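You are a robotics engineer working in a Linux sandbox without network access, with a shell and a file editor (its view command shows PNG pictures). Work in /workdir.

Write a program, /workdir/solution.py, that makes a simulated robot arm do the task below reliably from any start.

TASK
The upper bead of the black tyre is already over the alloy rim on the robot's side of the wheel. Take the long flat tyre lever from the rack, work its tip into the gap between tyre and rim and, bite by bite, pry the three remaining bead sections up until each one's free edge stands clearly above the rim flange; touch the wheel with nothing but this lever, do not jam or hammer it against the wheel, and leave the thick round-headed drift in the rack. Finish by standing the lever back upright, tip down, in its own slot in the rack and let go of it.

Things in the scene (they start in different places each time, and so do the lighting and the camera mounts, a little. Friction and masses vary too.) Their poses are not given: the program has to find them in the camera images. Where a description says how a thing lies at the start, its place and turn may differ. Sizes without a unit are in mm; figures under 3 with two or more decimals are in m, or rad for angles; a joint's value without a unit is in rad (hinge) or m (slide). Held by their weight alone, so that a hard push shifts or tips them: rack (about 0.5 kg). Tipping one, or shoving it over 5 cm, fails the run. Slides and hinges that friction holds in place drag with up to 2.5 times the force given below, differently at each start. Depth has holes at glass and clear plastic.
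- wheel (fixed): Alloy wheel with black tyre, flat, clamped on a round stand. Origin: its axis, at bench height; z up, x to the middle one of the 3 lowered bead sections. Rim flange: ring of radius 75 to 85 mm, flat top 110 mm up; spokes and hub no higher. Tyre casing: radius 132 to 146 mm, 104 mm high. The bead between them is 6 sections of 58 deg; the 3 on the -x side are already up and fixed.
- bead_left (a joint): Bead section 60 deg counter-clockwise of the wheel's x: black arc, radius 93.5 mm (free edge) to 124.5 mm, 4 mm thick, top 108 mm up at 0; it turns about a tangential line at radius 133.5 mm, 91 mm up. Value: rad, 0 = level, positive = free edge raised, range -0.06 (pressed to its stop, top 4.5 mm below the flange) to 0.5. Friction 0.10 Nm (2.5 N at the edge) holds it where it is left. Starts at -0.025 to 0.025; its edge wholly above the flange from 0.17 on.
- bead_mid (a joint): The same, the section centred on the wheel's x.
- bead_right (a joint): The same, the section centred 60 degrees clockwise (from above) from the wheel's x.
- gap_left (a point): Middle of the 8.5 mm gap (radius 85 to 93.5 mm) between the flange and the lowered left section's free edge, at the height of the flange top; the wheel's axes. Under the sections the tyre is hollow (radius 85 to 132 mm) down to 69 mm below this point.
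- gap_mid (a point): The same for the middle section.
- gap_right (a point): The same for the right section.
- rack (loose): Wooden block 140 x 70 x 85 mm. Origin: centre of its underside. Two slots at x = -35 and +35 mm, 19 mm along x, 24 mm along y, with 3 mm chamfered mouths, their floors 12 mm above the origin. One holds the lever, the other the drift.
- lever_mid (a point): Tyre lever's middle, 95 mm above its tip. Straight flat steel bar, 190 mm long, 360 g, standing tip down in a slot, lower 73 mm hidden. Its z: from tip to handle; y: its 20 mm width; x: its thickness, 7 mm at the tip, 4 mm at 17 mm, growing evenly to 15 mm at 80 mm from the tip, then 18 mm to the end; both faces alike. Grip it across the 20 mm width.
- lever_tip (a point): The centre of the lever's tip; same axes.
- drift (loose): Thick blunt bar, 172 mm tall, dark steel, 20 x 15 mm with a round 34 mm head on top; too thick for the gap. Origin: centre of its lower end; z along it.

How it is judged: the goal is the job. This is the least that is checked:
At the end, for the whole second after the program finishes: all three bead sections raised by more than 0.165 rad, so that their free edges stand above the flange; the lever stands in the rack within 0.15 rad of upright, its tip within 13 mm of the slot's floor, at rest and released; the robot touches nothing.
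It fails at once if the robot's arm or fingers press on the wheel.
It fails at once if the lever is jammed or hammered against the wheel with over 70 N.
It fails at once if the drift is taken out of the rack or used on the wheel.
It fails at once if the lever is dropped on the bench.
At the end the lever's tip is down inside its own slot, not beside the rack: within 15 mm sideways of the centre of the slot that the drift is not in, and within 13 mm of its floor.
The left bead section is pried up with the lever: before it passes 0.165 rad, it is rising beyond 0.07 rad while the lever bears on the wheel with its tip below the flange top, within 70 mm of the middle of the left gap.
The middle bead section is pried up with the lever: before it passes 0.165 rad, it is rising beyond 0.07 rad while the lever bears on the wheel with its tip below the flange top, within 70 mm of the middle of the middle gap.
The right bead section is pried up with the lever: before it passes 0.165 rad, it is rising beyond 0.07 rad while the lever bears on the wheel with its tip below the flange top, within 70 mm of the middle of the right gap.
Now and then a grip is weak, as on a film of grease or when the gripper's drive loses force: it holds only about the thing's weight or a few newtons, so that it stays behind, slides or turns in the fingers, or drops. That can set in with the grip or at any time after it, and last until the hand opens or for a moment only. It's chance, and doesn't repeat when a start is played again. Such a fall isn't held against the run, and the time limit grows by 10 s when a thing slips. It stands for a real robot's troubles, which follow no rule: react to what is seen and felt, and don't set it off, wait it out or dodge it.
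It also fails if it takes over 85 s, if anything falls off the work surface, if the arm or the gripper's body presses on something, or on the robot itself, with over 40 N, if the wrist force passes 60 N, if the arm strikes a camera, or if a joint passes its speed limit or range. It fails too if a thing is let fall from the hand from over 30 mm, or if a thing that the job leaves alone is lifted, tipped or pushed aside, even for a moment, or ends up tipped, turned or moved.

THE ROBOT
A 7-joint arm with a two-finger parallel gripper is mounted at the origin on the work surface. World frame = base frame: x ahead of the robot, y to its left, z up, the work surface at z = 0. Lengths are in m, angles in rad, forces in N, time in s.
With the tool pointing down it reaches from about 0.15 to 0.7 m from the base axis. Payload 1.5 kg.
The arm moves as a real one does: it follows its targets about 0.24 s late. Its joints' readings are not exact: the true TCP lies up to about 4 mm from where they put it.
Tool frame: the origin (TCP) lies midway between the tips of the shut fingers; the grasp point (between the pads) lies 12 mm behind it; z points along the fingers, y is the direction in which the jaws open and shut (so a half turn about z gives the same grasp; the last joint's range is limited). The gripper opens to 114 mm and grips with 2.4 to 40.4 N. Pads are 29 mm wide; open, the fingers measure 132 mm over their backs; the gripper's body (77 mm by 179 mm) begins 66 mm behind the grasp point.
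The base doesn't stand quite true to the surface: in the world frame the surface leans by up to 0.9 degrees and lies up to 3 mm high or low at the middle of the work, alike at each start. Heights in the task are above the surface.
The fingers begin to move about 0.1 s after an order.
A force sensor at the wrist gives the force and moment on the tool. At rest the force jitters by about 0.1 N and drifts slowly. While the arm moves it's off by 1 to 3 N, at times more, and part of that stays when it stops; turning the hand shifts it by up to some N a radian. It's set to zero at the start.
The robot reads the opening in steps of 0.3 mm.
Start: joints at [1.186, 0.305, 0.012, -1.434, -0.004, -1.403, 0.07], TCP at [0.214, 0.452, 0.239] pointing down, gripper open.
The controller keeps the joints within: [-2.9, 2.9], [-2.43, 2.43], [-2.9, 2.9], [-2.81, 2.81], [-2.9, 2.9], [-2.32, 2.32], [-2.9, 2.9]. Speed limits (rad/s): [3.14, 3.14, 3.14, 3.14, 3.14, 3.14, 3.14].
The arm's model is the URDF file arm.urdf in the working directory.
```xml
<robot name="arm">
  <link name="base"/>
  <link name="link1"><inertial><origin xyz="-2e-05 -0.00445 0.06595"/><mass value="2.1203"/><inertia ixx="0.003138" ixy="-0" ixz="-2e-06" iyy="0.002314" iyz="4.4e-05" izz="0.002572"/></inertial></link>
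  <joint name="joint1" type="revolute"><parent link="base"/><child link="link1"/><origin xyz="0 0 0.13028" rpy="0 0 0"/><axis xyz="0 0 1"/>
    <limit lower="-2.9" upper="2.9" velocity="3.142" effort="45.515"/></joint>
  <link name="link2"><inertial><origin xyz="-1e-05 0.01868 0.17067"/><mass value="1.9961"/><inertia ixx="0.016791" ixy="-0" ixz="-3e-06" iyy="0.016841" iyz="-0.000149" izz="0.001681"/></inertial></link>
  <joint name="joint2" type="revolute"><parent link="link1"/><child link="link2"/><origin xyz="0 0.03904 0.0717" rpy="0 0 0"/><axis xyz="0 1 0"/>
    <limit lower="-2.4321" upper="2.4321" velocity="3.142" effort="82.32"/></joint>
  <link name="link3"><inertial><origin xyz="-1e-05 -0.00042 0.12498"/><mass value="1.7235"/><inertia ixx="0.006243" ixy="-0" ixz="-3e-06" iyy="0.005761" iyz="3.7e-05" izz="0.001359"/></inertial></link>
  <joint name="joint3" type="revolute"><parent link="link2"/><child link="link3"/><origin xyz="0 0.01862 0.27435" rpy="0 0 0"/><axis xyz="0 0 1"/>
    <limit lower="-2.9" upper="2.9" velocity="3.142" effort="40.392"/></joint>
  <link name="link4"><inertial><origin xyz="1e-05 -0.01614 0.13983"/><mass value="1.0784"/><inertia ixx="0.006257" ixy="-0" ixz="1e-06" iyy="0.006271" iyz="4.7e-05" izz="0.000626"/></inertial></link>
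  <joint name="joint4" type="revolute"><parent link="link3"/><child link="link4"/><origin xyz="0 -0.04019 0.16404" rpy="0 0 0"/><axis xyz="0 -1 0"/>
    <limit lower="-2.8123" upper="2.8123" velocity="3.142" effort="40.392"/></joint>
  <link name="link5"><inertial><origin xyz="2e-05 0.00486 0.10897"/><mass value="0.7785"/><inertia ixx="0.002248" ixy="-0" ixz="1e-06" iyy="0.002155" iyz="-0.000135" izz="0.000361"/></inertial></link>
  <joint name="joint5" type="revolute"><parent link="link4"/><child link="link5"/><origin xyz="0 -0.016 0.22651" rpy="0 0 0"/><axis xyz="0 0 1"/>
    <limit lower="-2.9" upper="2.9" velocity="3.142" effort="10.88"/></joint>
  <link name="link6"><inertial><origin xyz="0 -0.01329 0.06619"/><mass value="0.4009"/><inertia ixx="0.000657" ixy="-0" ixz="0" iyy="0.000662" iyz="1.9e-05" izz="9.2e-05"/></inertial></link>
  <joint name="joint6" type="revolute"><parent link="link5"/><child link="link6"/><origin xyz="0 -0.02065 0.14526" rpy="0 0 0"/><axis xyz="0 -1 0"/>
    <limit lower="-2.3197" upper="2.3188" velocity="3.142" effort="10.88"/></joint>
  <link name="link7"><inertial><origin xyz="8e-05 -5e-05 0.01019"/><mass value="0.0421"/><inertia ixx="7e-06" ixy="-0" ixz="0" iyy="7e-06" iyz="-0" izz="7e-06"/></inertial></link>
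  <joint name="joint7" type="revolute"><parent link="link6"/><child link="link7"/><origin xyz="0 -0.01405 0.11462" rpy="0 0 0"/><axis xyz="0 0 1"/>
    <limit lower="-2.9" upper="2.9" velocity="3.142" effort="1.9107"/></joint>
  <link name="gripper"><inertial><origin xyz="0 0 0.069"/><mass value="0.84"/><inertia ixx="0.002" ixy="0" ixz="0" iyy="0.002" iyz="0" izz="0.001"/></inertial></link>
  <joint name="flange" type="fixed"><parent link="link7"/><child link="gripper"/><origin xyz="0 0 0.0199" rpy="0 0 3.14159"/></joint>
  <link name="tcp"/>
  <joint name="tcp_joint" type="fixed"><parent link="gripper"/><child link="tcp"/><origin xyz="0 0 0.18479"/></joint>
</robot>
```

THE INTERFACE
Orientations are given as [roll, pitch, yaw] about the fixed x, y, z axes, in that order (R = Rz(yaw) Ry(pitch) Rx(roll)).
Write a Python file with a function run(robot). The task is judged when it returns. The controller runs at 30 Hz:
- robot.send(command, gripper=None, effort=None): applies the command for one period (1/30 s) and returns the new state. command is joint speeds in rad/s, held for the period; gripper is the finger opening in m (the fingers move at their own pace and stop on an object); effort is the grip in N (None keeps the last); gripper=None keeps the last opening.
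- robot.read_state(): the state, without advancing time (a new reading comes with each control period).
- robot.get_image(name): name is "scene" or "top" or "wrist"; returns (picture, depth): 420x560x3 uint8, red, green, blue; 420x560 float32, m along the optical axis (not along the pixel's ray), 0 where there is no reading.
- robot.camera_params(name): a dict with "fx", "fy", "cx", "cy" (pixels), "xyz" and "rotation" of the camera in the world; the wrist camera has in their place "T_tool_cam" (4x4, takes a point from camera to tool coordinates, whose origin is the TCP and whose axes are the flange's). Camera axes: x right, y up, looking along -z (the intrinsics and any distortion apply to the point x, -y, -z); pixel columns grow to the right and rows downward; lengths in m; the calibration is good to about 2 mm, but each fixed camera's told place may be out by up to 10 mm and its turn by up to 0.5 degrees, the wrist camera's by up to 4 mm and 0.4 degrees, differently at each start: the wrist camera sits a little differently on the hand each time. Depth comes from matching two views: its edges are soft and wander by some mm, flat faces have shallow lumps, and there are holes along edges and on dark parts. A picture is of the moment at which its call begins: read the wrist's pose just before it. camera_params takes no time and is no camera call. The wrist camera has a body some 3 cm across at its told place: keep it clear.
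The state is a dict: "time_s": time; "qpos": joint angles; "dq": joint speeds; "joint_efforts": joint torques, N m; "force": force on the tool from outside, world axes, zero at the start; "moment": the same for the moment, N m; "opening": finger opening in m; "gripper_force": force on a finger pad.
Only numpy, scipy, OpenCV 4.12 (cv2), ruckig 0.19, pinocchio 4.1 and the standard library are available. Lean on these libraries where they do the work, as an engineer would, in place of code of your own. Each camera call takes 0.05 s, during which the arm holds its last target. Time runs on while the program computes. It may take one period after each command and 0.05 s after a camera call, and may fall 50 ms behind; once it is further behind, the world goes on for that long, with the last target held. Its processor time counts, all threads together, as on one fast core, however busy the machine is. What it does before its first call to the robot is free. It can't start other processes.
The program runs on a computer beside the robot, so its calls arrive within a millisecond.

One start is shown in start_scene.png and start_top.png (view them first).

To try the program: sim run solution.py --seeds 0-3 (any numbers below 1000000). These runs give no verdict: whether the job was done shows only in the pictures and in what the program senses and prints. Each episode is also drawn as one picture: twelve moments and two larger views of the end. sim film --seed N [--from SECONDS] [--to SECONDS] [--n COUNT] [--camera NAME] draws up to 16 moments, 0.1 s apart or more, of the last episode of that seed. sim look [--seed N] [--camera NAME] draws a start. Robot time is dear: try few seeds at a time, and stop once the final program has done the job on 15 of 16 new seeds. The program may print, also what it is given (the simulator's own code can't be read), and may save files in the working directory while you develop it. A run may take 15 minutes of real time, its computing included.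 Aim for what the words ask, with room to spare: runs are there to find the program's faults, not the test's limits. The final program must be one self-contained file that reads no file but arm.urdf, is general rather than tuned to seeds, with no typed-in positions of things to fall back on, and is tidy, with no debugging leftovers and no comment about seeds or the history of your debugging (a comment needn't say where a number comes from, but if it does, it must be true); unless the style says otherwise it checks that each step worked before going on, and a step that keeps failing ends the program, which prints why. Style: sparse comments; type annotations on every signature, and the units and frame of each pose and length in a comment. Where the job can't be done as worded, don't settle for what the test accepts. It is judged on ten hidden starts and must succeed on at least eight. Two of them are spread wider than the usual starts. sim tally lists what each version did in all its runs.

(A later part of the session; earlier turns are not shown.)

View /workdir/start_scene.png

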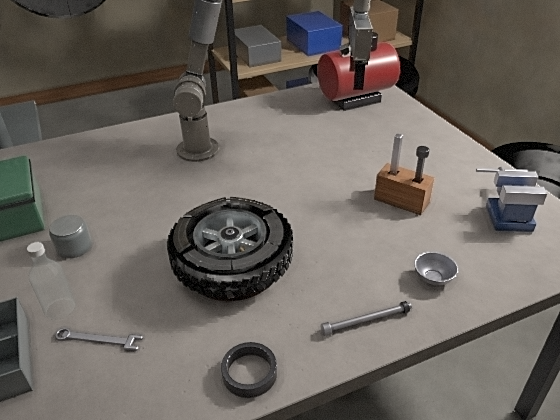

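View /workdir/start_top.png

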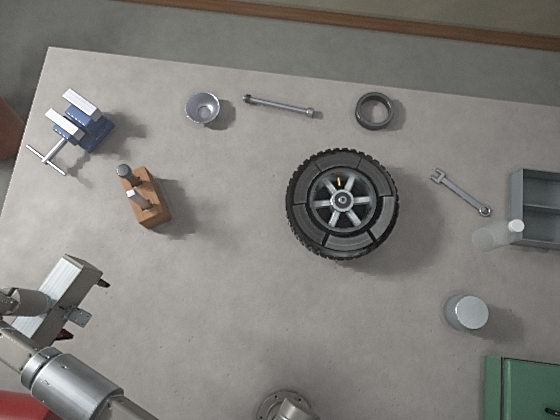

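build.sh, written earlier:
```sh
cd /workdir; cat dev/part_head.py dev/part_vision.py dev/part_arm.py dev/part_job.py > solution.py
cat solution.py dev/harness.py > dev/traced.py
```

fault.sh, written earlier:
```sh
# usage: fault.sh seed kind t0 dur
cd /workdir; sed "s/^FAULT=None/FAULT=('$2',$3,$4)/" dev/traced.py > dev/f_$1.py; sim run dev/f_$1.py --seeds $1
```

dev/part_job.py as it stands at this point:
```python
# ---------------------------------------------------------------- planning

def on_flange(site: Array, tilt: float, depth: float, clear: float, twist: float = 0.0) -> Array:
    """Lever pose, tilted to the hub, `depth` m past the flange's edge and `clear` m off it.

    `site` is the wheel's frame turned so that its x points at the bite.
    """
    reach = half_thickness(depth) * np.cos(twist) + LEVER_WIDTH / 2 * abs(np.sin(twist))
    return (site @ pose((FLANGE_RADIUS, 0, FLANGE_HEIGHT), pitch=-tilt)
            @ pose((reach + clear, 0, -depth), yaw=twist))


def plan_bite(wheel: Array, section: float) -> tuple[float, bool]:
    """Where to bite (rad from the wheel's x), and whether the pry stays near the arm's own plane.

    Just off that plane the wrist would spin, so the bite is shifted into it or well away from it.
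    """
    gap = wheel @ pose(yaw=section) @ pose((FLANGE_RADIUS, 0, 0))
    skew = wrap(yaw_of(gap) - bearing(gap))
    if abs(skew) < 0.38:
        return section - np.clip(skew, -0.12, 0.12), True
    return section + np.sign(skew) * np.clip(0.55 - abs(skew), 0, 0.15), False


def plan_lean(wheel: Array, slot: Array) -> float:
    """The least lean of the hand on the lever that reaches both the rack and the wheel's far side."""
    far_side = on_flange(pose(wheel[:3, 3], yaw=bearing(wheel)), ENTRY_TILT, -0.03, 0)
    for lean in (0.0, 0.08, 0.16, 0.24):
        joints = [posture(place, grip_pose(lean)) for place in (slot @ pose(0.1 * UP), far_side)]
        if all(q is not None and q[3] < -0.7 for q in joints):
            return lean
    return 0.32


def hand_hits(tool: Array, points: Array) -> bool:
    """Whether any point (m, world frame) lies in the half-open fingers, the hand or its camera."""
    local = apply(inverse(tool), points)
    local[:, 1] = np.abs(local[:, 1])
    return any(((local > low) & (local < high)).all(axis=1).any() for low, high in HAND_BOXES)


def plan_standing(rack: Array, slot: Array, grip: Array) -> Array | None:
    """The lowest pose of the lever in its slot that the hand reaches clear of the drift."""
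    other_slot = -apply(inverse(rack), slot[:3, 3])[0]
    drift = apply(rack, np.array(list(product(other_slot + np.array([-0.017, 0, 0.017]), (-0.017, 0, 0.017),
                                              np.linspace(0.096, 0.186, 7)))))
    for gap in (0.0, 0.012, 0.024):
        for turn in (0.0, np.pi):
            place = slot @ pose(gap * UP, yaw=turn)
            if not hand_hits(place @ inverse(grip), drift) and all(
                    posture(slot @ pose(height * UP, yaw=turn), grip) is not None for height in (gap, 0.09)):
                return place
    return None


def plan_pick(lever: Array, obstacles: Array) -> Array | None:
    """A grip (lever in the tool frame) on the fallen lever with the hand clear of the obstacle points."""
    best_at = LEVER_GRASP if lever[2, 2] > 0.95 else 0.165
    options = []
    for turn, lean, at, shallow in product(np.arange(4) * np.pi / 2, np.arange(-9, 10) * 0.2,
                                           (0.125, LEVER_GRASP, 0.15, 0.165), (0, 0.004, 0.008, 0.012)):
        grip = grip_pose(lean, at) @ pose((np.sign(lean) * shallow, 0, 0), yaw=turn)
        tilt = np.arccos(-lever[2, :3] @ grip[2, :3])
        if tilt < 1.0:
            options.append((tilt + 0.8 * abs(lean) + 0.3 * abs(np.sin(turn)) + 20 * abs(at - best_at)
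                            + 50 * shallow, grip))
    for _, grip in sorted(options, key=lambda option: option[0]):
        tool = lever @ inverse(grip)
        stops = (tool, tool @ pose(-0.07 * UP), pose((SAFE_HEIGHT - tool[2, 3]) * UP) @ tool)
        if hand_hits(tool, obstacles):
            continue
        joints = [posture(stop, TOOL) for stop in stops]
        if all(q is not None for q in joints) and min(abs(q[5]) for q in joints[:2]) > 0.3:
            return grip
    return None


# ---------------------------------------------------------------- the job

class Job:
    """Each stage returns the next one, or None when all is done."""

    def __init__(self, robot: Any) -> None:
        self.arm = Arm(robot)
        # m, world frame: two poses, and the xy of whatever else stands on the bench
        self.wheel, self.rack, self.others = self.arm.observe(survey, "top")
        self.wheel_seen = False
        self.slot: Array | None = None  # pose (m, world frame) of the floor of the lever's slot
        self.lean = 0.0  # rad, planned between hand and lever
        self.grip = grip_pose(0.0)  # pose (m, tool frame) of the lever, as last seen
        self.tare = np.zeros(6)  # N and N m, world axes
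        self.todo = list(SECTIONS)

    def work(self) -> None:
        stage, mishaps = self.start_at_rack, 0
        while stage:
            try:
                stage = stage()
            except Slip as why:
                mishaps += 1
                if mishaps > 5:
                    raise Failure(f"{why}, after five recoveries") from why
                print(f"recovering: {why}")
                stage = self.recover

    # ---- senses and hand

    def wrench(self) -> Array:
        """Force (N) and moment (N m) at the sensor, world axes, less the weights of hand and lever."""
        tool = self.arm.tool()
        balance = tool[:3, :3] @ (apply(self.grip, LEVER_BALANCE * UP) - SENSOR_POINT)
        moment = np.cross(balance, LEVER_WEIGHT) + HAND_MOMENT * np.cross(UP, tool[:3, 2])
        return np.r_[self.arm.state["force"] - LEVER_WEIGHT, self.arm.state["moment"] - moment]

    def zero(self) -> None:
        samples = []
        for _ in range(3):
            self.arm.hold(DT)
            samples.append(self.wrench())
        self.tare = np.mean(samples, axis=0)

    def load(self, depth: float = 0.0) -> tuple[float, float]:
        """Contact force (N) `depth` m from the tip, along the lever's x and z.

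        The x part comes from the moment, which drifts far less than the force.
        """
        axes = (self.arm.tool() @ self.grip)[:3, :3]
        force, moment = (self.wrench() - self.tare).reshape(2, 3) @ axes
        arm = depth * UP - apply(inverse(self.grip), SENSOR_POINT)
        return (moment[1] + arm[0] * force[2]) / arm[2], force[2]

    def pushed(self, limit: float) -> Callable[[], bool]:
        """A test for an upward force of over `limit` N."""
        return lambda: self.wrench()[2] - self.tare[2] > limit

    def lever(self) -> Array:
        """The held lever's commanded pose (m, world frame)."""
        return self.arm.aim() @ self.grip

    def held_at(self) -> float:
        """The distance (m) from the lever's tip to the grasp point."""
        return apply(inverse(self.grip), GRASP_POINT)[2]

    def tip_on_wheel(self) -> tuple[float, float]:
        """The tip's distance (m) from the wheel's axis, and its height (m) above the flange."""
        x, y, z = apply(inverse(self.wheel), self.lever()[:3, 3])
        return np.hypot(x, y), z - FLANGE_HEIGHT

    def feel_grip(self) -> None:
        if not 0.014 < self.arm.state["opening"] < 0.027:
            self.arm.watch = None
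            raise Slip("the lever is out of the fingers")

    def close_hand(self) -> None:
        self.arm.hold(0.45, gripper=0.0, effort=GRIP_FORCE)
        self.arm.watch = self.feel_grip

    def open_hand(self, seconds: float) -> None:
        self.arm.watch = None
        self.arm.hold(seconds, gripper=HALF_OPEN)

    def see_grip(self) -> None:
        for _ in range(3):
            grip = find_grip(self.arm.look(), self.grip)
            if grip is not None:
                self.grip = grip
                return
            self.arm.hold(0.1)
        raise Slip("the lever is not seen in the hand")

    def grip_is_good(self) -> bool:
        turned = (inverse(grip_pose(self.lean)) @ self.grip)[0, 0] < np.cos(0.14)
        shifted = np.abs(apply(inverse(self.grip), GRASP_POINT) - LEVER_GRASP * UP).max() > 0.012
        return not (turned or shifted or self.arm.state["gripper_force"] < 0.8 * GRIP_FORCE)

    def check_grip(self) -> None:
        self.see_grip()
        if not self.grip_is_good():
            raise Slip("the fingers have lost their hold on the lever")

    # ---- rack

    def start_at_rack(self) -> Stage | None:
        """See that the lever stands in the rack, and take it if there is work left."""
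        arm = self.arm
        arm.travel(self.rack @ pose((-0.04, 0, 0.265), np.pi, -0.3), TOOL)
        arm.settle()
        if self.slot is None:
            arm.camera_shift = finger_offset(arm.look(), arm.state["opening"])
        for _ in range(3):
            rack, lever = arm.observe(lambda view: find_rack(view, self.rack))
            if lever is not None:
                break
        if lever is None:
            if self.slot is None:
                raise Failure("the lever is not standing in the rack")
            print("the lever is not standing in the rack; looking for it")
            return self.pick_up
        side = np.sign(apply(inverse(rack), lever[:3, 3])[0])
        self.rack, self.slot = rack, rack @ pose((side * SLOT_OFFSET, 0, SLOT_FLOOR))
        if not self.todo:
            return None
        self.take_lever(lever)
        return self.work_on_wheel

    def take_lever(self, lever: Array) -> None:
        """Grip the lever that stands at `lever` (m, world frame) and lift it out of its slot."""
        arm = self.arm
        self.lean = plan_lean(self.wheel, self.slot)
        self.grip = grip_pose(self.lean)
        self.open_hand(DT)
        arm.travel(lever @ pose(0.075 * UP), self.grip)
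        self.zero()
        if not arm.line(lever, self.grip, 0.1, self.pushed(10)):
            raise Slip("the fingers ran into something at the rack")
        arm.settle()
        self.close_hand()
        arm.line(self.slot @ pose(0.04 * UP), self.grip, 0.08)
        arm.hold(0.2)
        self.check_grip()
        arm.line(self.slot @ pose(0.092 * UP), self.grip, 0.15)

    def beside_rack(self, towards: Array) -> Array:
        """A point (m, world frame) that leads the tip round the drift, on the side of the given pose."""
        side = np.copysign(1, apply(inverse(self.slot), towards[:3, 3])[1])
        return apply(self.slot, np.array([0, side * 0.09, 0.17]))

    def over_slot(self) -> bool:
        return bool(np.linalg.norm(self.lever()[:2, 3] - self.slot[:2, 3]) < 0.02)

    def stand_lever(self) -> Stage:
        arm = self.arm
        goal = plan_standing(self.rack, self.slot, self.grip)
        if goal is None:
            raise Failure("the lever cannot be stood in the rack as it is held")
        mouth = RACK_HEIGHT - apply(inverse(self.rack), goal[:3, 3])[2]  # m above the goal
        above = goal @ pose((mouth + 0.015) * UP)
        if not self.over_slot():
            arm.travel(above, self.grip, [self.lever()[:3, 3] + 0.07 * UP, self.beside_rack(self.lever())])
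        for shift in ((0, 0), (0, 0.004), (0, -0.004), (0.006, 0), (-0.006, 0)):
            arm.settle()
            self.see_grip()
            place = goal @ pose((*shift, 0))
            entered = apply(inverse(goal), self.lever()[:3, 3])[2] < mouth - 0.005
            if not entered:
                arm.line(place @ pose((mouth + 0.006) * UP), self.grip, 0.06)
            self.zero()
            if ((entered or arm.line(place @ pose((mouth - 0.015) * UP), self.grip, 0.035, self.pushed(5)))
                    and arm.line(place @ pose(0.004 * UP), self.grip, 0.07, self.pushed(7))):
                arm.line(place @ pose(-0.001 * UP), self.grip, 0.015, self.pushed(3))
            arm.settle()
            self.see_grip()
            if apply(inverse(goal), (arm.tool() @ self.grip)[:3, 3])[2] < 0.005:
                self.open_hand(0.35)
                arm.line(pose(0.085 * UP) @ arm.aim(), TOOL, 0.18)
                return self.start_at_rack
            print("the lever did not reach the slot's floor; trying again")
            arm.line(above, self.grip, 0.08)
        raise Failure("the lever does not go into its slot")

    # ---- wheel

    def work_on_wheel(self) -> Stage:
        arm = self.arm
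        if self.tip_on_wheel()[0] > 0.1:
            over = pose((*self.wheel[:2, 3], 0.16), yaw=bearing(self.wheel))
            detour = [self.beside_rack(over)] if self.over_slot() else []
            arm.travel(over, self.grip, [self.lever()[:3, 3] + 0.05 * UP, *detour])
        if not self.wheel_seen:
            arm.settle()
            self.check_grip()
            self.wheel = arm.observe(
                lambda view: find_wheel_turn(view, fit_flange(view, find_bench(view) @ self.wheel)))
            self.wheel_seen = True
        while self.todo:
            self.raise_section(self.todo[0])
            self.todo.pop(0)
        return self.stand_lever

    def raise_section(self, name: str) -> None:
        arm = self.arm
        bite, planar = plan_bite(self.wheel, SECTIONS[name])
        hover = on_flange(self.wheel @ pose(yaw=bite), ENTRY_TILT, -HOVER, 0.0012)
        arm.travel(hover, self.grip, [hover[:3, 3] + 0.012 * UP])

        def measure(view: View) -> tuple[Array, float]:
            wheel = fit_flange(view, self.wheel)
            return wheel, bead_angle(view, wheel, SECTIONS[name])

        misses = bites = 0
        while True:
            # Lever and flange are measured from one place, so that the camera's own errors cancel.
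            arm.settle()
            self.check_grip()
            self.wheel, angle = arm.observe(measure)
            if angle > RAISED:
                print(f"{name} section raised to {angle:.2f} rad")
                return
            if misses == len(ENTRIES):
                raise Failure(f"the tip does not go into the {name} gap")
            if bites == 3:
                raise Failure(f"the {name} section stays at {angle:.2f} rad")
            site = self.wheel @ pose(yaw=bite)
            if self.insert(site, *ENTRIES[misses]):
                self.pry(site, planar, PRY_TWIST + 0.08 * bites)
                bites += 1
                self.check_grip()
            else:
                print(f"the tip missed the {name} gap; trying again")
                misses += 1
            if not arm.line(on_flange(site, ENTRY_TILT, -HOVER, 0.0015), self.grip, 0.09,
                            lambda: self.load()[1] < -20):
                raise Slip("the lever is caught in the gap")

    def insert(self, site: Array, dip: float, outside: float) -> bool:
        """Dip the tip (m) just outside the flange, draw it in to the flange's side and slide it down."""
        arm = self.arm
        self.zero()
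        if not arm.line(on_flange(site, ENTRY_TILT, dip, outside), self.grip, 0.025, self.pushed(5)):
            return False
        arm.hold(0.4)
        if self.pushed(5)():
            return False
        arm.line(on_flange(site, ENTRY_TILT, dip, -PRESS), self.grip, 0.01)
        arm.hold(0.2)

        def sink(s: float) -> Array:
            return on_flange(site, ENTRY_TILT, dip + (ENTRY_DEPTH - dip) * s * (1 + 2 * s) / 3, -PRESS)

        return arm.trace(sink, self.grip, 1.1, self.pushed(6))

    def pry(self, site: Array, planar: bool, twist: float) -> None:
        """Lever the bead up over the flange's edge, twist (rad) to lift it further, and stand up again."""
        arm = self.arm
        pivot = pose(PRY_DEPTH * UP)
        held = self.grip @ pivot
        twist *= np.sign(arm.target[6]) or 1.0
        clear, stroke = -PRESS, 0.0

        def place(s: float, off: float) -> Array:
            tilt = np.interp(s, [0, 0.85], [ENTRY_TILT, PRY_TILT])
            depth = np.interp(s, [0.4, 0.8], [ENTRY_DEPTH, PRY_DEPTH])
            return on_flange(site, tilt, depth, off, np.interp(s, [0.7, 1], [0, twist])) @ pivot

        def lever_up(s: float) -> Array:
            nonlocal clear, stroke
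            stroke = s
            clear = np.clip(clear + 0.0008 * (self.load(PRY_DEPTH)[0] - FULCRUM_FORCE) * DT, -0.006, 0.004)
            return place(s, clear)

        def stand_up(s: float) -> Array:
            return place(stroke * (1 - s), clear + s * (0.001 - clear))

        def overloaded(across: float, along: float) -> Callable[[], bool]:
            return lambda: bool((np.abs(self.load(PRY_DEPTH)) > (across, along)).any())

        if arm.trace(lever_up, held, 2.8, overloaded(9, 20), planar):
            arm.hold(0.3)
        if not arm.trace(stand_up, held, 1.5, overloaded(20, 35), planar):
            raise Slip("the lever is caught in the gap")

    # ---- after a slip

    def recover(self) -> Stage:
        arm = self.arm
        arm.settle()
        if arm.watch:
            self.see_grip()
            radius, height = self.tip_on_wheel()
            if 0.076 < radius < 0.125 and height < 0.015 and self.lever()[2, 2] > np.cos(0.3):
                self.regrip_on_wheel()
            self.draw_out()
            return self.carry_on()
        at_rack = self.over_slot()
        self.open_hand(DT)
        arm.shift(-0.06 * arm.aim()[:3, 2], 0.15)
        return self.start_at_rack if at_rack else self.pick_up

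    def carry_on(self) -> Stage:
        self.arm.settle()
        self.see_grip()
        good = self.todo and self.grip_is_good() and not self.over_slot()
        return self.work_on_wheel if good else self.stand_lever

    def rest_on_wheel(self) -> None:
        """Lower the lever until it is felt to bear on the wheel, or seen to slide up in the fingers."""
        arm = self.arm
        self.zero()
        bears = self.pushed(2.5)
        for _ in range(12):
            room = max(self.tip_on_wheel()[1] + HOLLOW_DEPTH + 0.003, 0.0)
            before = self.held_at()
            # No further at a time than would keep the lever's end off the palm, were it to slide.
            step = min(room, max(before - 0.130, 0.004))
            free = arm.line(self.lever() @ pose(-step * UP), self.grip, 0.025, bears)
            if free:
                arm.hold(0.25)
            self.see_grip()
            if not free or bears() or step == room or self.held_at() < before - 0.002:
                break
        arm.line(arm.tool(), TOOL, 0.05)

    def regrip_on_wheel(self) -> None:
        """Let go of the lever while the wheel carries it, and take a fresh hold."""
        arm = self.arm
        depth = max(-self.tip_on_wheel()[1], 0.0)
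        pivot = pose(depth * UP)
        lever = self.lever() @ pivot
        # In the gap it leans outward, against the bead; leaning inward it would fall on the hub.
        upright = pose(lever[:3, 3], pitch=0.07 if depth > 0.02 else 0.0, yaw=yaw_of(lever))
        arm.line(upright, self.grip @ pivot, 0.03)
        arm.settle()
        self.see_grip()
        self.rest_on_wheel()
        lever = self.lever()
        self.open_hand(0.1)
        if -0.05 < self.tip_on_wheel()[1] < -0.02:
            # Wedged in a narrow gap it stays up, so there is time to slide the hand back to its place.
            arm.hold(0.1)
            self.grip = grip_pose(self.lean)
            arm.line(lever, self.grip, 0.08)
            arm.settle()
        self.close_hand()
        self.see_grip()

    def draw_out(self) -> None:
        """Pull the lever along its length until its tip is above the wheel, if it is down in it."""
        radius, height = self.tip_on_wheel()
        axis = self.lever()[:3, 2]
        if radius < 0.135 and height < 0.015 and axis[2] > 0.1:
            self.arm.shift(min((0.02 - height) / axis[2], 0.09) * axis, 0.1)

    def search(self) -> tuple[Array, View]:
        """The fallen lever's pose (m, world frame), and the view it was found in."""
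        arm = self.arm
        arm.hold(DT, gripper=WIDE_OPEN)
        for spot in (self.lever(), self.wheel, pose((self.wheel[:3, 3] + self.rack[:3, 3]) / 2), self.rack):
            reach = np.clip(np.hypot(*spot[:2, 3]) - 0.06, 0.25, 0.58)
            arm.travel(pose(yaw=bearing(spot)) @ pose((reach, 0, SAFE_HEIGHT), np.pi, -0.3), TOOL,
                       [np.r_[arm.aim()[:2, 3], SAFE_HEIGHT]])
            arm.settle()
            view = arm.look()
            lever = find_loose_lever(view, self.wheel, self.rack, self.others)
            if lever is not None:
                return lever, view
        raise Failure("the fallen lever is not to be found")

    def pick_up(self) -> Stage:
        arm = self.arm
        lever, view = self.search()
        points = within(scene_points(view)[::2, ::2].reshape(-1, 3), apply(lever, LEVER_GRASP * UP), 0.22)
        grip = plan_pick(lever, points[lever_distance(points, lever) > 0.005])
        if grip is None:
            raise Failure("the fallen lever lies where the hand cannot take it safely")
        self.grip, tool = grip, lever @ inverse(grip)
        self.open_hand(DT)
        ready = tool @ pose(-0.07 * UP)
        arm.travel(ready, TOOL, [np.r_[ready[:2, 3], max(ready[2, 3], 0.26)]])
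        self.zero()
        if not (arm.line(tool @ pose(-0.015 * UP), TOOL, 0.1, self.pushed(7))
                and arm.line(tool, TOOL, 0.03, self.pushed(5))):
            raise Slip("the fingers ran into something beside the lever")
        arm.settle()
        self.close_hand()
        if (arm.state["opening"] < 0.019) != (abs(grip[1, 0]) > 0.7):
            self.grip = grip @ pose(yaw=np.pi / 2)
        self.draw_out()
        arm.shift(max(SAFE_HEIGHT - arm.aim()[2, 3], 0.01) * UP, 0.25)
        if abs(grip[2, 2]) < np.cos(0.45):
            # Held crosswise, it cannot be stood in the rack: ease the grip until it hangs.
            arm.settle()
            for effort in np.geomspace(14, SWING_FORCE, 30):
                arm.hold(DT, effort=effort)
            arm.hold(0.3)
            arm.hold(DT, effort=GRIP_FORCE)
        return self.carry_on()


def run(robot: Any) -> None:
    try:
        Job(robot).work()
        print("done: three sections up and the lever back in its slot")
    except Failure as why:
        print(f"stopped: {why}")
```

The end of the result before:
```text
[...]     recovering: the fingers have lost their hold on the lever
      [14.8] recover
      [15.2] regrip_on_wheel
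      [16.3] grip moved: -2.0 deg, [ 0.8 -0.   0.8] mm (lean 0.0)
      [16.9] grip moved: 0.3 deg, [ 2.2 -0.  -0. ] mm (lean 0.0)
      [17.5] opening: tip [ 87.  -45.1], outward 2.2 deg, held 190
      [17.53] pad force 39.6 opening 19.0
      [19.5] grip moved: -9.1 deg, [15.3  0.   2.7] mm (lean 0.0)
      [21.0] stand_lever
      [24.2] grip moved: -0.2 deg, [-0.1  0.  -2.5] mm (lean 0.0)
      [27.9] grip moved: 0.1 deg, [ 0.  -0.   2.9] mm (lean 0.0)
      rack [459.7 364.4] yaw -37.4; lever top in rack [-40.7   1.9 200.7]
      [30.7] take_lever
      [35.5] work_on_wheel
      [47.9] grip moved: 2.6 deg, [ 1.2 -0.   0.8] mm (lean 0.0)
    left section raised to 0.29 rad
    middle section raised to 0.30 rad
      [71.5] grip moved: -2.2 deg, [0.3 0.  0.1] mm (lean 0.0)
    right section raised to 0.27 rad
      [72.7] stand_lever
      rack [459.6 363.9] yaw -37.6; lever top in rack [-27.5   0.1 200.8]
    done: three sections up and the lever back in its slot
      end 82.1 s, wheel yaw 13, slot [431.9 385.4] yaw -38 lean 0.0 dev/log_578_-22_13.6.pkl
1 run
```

```bash
cd /workdir && python3 - <<'EOF'
p='dev/part_job.py';s=open(p).read()
a=s.index("    def regrip_on_wheel");b=s.index("    def draw_out")
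s=s[:a]+'''    def regrip_on_wheel(self) -> None:
        """Let go of the lever while the wheel carries it, and take a fresh hold."""
        arm = self.arm
        self.rest_on_wheel()
        self.see_grip()
        lever, depth = self.lever(), max(-self.tip_on_wheel()[1], 0.0)
        if 0.02 < depth < 0.05:
            # Wedged in a narrow gap it stays up, so there is time to slide the hand back to its place.
            self.open_hand(0.2)
            self.grip = grip_pose(self.lean)
            arm.line(lever, self.grip, 0.08)
            arm.settle()
        else:
            # In a wide gap the raised bead tips it towards the hub, so it is leaned the other way first.
            pivot = pose(depth * UP)
            upright = pose((lever @ pivot)[:3, 3], pitch=0.07 if depth > 0.02 else 0.0, yaw=yaw_of(lever))
            arm.line(upright, self.grip @ pivot, 0.03)
            arm.settle()
            self.open_hand(0.1)
        self.close_hand()
        self.see_grip()

'''+s[b:]
open(p,'w').write(s)
EOF
sh dev/build.sh; sh dev/fault.sh 14 weak 16.5 99 | grep -v -e drawn -e printed
```

```text
seed 14: stopped at 85.00 s: out of time (85.0 s, 0.07 s of it while the program computed)
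  peaks (forces smoothed over 0.04 s; joint_speed as a share of its limit): {'wrist_N': 6.15, 'joint_speed': 0.46}
      rack [597.4 293.7] yaw 11.0; lever top in rack [-28.    0.3 202.2]
      [1.9] take_lever
      [6.7] work_on_wheel
      [16.5] EMULATED weak
      [16.53] pad force 2.5 opening 20.1
      [19.4] grip moved: 1.9 deg, [ 5.1  0.  -2.7] mm (lean 0.0)
    recovering: the fingers have lost their hold on the lever
      [19.4] recover
      [20.0] grip moved: -3.7 deg, [-0.   0.   1.5] mm (lean 0.0)
      [20.0] regrip_on_wheel
      [21.0] grip moved: -1.0 deg, [-0.  -0.   0.1] mm (lean 0.0)
      [26.5] opening: tip [ 86.9 -54.9], outward 4.0 deg, held 134
      [26.55] pad force 40.0 opening 19.8
      [27.1] grip moved: 4.8 deg, [-8.   0.  -3.9] mm (lean 0.0)
      [27.17] pad force 0.0 opening 0.5
    recovering: the lever is out of the fingers
      [27.2] recover
      [27.20] pad force 0.0 opening 0.5
      [28.5] pick_up
      [37.56] pad force 14.0 opening 19.8
      [38.86] pad force 40.0 opening 19.8
      [39.1] grip moved: -27.2 deg, [ 1.7 -0.   2. ] mm (lean 0.0)
      [39.1] stand_lever
      rack [597.8 294.5] yaw 11.0; lever top in rack [-29.6   0.6 202.3]
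      [47.6] take_lever
      [52.4] work_on_wheel
    left section raised to 0.22 rad
    middle section raised to 0.29 rad
    right section raised to 0.30 rad
      [79.2] stand_lever
1 run
```

```bash
cd /workdir && python3 - <<'EOF'
p='dev/part_job.py';s=open(p).read()
a=s.index("    def regrip_on_wheel");b=s.index("    def draw_out")
s=s[:a]+'''    def regrip_on_wheel(self) -> None:
        """Let go of the lever while the wheel carries it, and take a fresh hold."""
        arm = self.arm
        depth = -self.tip_on_wheel()[1]
        wedged = 0.02 < depth < 0.05 and self.held_at() > LEVER_GRASP + 0.012
        if depth > 0.006 and not wedged:
            # Let go in a widened gap it would fall on the hub, so it is stood on the flange instead.
            self.draw_out()
            arm.settle()
            self.see_grip()
            if self.tip_on_wheel()[1] < 0.003:
                return
            x, y, _ = apply(inverse(self.wheel), self.lever()[:3, 3])
            crest = self.wheel @ pose(yaw=np.arctan2(y, x)) @ pose((0.080, 0, FLANGE_HEIGHT + 0.003))
            arm.line(pose(crest[:3, 3], yaw=yaw_of(self.lever())), self.grip, 0.04)
            arm.settle()
        self.rest_on_wheel()
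        self.see_grip()
        lever = self.lever()
        if wedged:
            # A narrow gap keeps it standing, so there is time to slide the hand back to its place.
            self.open_hand(0.2)
            self.grip = grip_pose(self.lean)
            arm.line(lever, self.grip, 0.08)
            arm.settle()
        else:
            arm.line(pose(lever[:3, 3], yaw=yaw_of(lever)), self.grip, 0.03)
            arm.settle()
            self.open_hand(0.1)
        self.close_hand()
        self.see_grip()

'''+s[b:]
s=s.replace('''    def see_grip(self) -> None:
        for _ in range(3):''','''    def see_grip(self) -> None:
        self.feel_grip()
        for _ in range(3):''')
open(p,'w').write(s)
EOF
sh dev/build.sh; sh dev/fault.sh 14 weak 16.5 99 | grep -v -e drawn -e printed
```

```text
seed 14: ran (78.88 s, 0.07 s of it while the program computed)
  peaks (forces smoothed over 0.04 s; joint_speed as a share of its limit): {'wrist_N': 6.5, 'joint_speed': 0.46}
      rack [597.4 293.7] yaw 11.0; lever top in rack [-28.    0.3 202.2]
      [1.9] take_lever
      [5.02] pad force 31.7 opening 19.8
      [6.0] grip moved: 0.2 deg, [-1.3 -0.  36.7] mm (lean 0.0)
    recovering: the fingers have lost their hold on the lever
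      [6.0] recover
      [6.6] stand_lever
      [8.43] pad force 18.5 opening 19.8
      rack [597.7 293.7] yaw 10.2; lever top in rack [-27.3   1.6 202.2]
      [11.0] take_lever
      [15.8] work_on_wheel
      [16.5] EMULATED weak
      [16.53] pad force 2.4 opening 20.1
    recovering: the fingers have lost their hold on the lever
      [17.6] recover
      [18.3] stand_lever
      [24.4] grip moved: 0.6 deg, [-0.  -0.  -2.4] mm (lean 0.0)
      [24.48] pad force 40.0 opening 19.8
      rack [597.2 294.4] yaw 10.7; lever top in rack [-28.5   1.2 202.2]
      [27.0] take_lever
      [31.0] grip moved: -0.7 deg, [-0.2 -0.  -1.7] mm (lean 0.0)
      [31.8] work_on_wheel
    left section raised to 0.29 rad
    middle section raised to 0.29 rad
    right section raised to 0.30 rad
      [68.9] stand_lever
      rack [597.3 294.2] yaw 10.3; lever top in rack [-28.    1.  202.2]
    done: three sections up and the lever back in its slot
      end 77.5 s, wheel yaw 25, slot [562.9 288. ] yaw 10 lean 0.0 dev/log_513_-0_16.5.pkl
1 run
```

```bash
cd /workdir && sh dev/fault.sh 14 weak 16.5 99 | grep -v -e drawn -e printed
```

```text
seed 14: ran (71.44 s, 0.06 s of it while the program computed)
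  peaks (forces smoothed over 0.04 s; joint_speed as a share of its limit): {'wrist_N': 6.72, 'joint_speed': 0.43}
      rack [597.4 293.7] yaw 11.0; lever top in rack [-28.    0.3 202.2]
      [1.9] take_lever
      [6.7] work_on_wheel
      [7.60] pad force 28.7 opening 19.8
      [7.67] pad force 40.0 opening 19.8
      [8.7] grip moved: 0.5 deg, [0.5 0.  6.7] mm (lean 0.0)
      [16.5] EMULATED weak
      [16.53] pad force 2.4 opening 20.1
      [19.5] grip moved: 1.9 deg, [ 4.6  0.  -2.7] mm (lean 0.0)
    recovering: the fingers have lost their hold on the lever
      [19.5] recover
      [20.1] grip moved: -3.5 deg, [0.1 0.  1.5] mm (lean 0.0)
      [20.1] regrip_on_wheel
      [24.1] grip moved: -0.1 deg, [ 0.3 -0.  -3. ] mm (lean 0.0)
      [25.0] opening: tip [80.2  4.2], outward -0.0 deg, held 138
      [25.02] pad force 40.0 opening 19.8
      [25.6] grip moved: -0.6 deg, [1.5 0.  3.7] mm (lean 0.0)
      [26.9] work_on_wheel
    left section raised to 0.30 rad
    middle section raised to 0.28 rad
    right section raised to 0.30 rad
      [61.5] stand_lever
      rack [597.1 294.1] yaw 10.6; lever top in rack [-28.1   1.1 202.1]
    done: three sections up and the lever back in its slot
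      end 70.1 s, wheel yaw 26, slot [562.7 287.7] yaw 11 lean 0.0 dev/log_513_-0_16.5.pkl
1 run
```

```bash
cd /workdir && awk 'length>118' solution.py | wc -l; wc -l solution.py; grep -n -i -e seed -e debug -e pickle -e 'open(' solution.py; python3 - <<'EOF'
import ast,re,collections
s=open('solution.py').read();t=ast.parse(s)
c=collections.Counter(re.findall(r'[A-Za-z_]\w*',s))
for n in ast.walk(t):
    if isinstance(n,ast.FunctionDef):
        if n.returns is None or any(a.annotation is None and a.arg!='self' for a in n.args.args): print('unannotated',n.name)
        if c[n.name]<2: print('unused',n.name)
    if isinstance(n,ast.Name) and isinstance(n.ctx,ast.Store) and c[n.id]<2: print('unused',n.id)
    if isinstance(n,ast.alias) and c[(n.asname or n.name)]<2: print('unused import',n.name)
EOF
md5sum solution.py; sim run solution.py --seeds 200-203
```

```text
0
1076 solution.py
437:def solve_ik(goal: Array, held: Array, seed: Array, rows: Sequence[int] = range(6),
440:    q, rows, weights = seed.copy(), list(rows), np.asarray(mobility, float)
9529c5a4ddd805add7390a922353247d  solution.py
seed 200: ran (54.58 s, 0.05 s of it while the program computed)
  peaks (forces smoothed over 0.04 s; joint_speed as a share of its limit): {'wrist_N': 8.61, 'joint_speed': 0.43}
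  printed:
    left section raised to 0.30 rad
    middle section raised to 0.30 rad
    right section raised to 0.28 rad
    done: three sections up and the lever back in its slot
seed 201: ran (63.13 s)
  peaks (forces smoothed over 0.04 s; joint_speed as a share of its limit): {'wrist_N': 5.29, 'joint_speed': 0.43}
  printed:
    recovering: the fingers have lost their hold on the lever
    left section raised to 0.28 rad
    middle section raised to 0.28 rad
    right section raised to 0.28 rad
    done: three sections up and the lever back in its slot
seed 202: ran (54.97 s)
  peaks (forces smoothed over 0.04 s; joint_speed as a share of its limit): {'wrist_N': 5.21, 'joint_speed': 0.42}
  printed:
    left section raised to 0.27 rad
    middle section raised to 0.26 rad
    right section raised to 0.26 rad
    done: three sections up and the lever back in its slot
seed 203: ran (53.93 s)
  peaks (forces smoothed over 0.04 s; joint_speed as a share of its limit): {'wrist_N': 5.9, 'joint_speed': 0.43}
  printed:
    left section raised to 0.27 rad
    middle section raised to 0.28 rad
    right section raised to 0.25 rad
    done: three sections up and the lever back in its slot
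seed 200 drawn, picture: /workdir/pics/film_51_200.png
seed 201 drawn, picture: /workdir/pics/film_51_201.png
seed 202 drawn, picture: /workdir/pics/film_51_202.png
seed 203 drawn, picture: /workdir/pics/film_51_203.png
4 run
```

View /workdir/pics/film_51_201.png

```bash
cd /workdir && sim run solution.py --seeds 204-209
```

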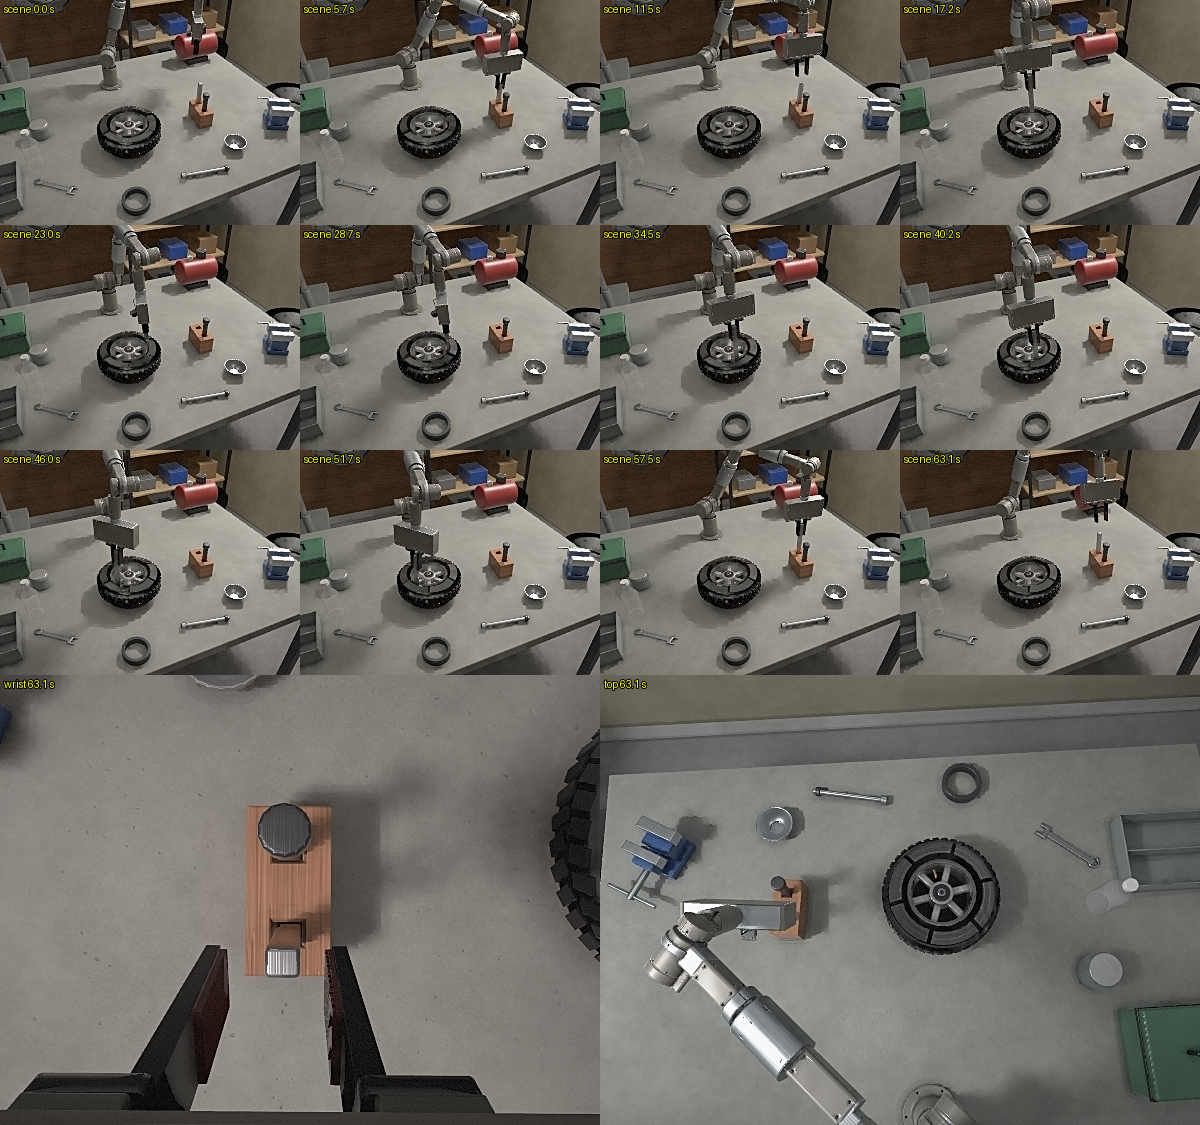

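```text
seed 204: ran (54.7 s)
  peaks (forces smoothed over 0.04 s; joint_speed as a share of its limit): {'wrist_N': 7.41, 'joint_speed': 0.43}
  printed:
    left section raised to 0.26 rad
    middle section raised to 0.28 rad
    right section raised to 0.27 rad
    done: three sections up and the lever back in its slot
seed 205: ran (72.87 s)
  peaks (forces smoothed over 0.04 s; joint_speed as a share of its limit): {'wrist_N': 6.92, 'joint_speed': 0.42}
  printed:
    recovering: the fingers have lost their hold on the lever
    recovering: the fingers have lost their hold on the lever
    left section raised to 0.30 rad
    middle section raised to 0.29 rad
    right section raised to 0.30 rad
    done: three sections up and the lever back in its slot
seed 206: ran (53.73 s)
  peaks (forces smoothed over 0.04 s; joint_speed as a share of its limit): {'wrist_N': 9.21, 'joint_speed': 0.43}
  printed:
    left section raised to 0.26 rad
    middle section raised to 0.29 rad
    right section raised to 0.29 rad
    done: three sections up and the lever back in its slot
seed 207: ran (55.83 s)
  peaks (forces smoothed over 0.04 s; joint_speed as a share of its limit): {'wrist_N': 9.51, 'joint_speed': 0.47}
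  printed:
    left section raised to 0.29 rad
    middle section raised to 0.28 rad
    right section raised to 0.29 rad
    done: three sections up and the lever back in its slot
seed 208: ran (54.3 s)
  peaks (forces smoothed over 0.04 s; joint_speed as a share of its limit): {'wrist_N': 7.18, 'joint_speed': 0.43}
  printed:
    left section raised to 0.30 rad
    middle section raised to 0.29 rad
    right section raised to 0.29 rad
    done: three sections up and the lever back in its slot
seed 209: ran (54.3 s)
  peaks (forces smoothed over 0.04 s; joint_speed as a share of its limit): {'wrist_N': 5.39, 'joint_speed': 0.42}
  printed:
    left section raised to 0.28 rad
    middle section raised to 0.30 rad
    right section raised to 0.28 rad
    done: three sections up and the lever back in its slot
seed 204 drawn, picture: /workdir/pics/film_57_204.png
seed 205 drawn, picture: /workdir/pics/film_57_205.png
seed 206 drawn, picture: /workdir/pics/film_57_206.png
seed 207 drawn, picture: /workdir/pics/film_57_207.png
seed 208 drawn, picture: /workdir/pics/film_57_208.png
seed 209 drawn, picture: /workdir/pics/film_57_209.png
6 run
```

```bash
cd /workdir && sim film --seed 205 --from 3 --to 27 --n 16; sim run solution.py --seeds 210-215
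```

View /workdir/pics/film_57_205.png

```text
picture: /workdir/pics/part_7_205.png
seed 210: ran (54.87 s)
  peaks (forces smoothed over 0.04 s; joint_speed as a share of its limit): {'wrist_N': 6.91, 'joint_speed': 0.43}
  printed:
    left section raised to 0.27 rad
    middle section raised to 0.28 rad
    right section raised to 0.25 rad
    done: three sections up and the lever back in its slot
seed 211: ran (77.5 s)
  peaks (forces smoothed over 0.04 s; joint_speed as a share of its limit): {'wrist_N': 11.69, 'joint_speed': 0.43}
  printed:
    recovering: the fingers have lost their hold on the lever
    recovering: the fingers have lost their hold on the lever
    the tip missed the left gap; trying again
    left section raised to 0.26 rad
    middle section raised to 0.30 rad
    right section raised to 0.28 rad
    done: three sections up and the lever back in its slot
seed 212: ran (54.27 s)
  peaks (forces smoothed over 0.04 s; joint_speed as a share of its limit): {'wrist_N': 7.4, 'joint_speed': 0.43}
  printed:
    left section raised to 0.25 rad
    middle section raised to 0.27 rad
    right section raised to 0.27 rad
    done: three sections up and the lever back in its slot
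seed 213: ran (54.97 s)
  peaks (forces smoothed over 0.04 s; joint_speed as a share of its limit): {'wrist_N': 7.71, 'joint_speed': 0.43}
  printed:
    left section raised to 0.30 rad
    middle section raised to 0.30 rad
    right section raised to 0.27 rad
    done: three sections up and the lever back in its slot
seed 214: ran (54.23 s)
  peaks (forces smoothed over 0.04 s; joint_speed as a share of its limit): {'wrist_N': 8.11, 'joint_speed': 0.43}
  printed:
    left section raised to 0.28 rad
    middle section raised to 0.29 rad
    right section raised to 0.28 rad
    done: three sections up and the lever back in its slot
seed 215: ran (54.57 s)
  peaks (forces smoothed over 0.04 s; joint_speed as a share of its limit): {'wrist_N': 7.52, 'joint_speed': 0.48}
  printed:
    left section raised to 0.29 rad
    middle section raised to 0.28 rad
    right section raised to 0.29 rad
    done: three sections up and the lever back in its slot
seed 210 drawn, picture: /workdir/pics/film_63_210.png
seed 211 drawn, picture: /workdir/pics/film_63_211.png
seed 212 drawn, picture: /workdir/pics/film_63_212.png
seed 213 drawn, picture: /workdir/pics/film_63_213.png
seed 214 drawn, picture: /workdir/pics/film_63_214.png
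seed 215 drawn, picture: /workdir/pics/film_63_215.png
6 run
```

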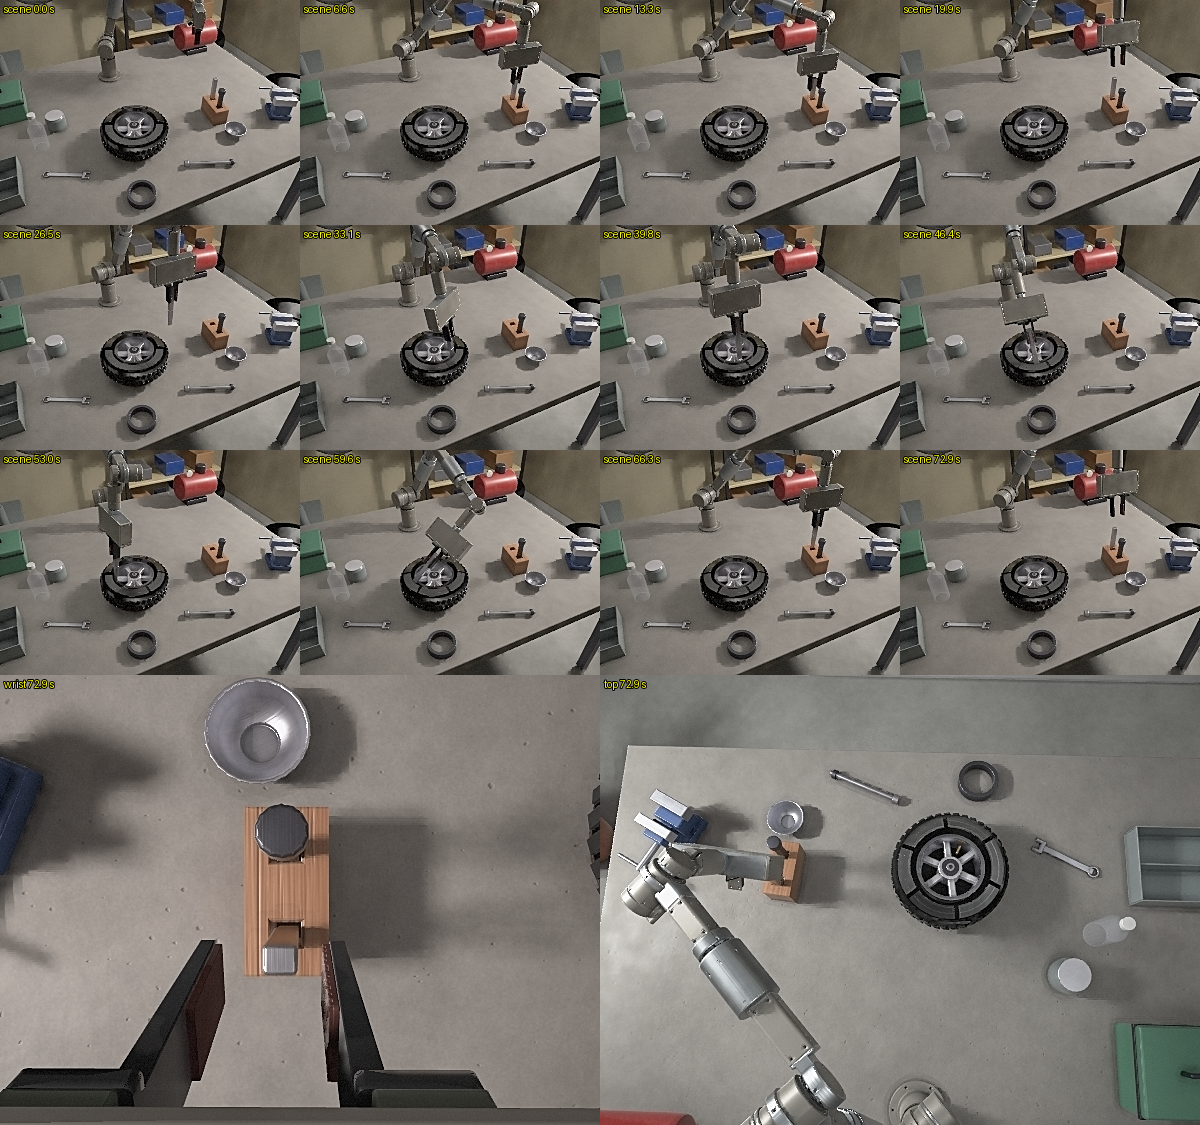

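```bash
cd /workdir && sim film --seed 211 --from 4 --to 34 --n 16; md5sum solution.py; sim tally | tail -45
```

View /workdir/pics/film_63_211.png

```text
picture: /workdir/pics/part_8_211.png
9529c5a4ddd805add7390a922353247d  solution.py
versions 1-13: 27 runs
version 14, dev/f_13.py: 1 runs, on seeds 13; peak wrist force 7 N, highest fall 20 mm, largest shift of a thing to be left alone 0 mm
version 15, dev/f_11.py: 1 runs, on seeds 11; peak wrist force 6 N, highest fall 0 mm, largest shift of a thing to be left alone 0 mm
version 16, dev/traced.py: 8 runs, on seeds 100-107; peak wrist force 11 N, highest fall 0 mm, largest shift of a thing to be left alone 0 mm
version 17, dev/f_100.py: 1 runs, on seeds 100; peak wrist force 19 N, highest fall 9 mm, largest shift of a thing to be left alone 0 mm
version 18, dev/f_100.py: 1 runs, on seeds 100; peak wrist force 6 N, highest fall 9 mm, largest shift of a thing to be left alone 0 mm
version 19, dev/f_9.py: 1 runs, on seeds 9; peak wrist force 8 N, highest fall 0 mm, largest shift of a thing to be left alone 0 mm
version 20, dev/f_9.py: 2 runs, on seeds 9; peak wrist force 8 N, highest fall 0 mm, largest shift of a thing to be left alone 0 mm
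version 21, dev/f_9.py: 1 runs, on seeds 9; peak wrist force 8 N, highest fall 0 mm, largest shift of a thing to be left alone 0 mm
version 22, dev/f_13.py: 1 runs, on seeds 13; peak wrist force 6 N, highest fall 25 mm, largest shift of a thing to be left alone 0 mm
version 23, dev/f_14.py: 1 runs, on seeds 14; peak wrist force 6 N, highest fall 0 mm, largest shift of a thing to be left alone 0 mm
version 24, dev/f_14.py: 2 runs, on seeds 14; peak wrist force 7 N, highest fall 0 mm, largest shift of a thing to be left alone 0 mm
version 25, solution.py as it stands: 16 runs, on seeds 200-215; peak wrist force 12 N, highest fall 0 mm, largest shift of a thing to be left alone 0 mm
```

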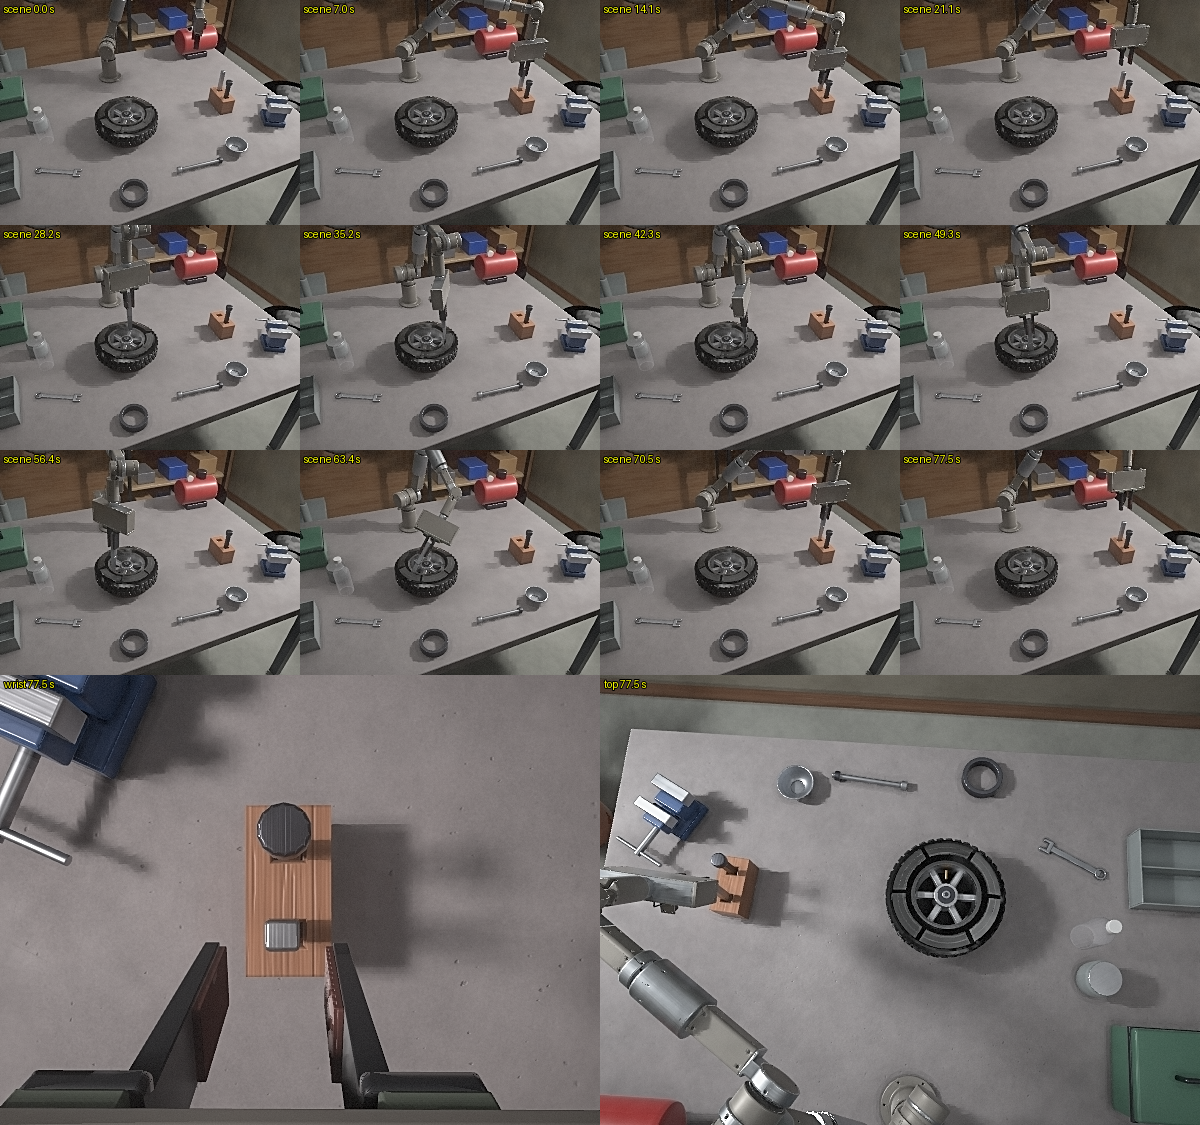

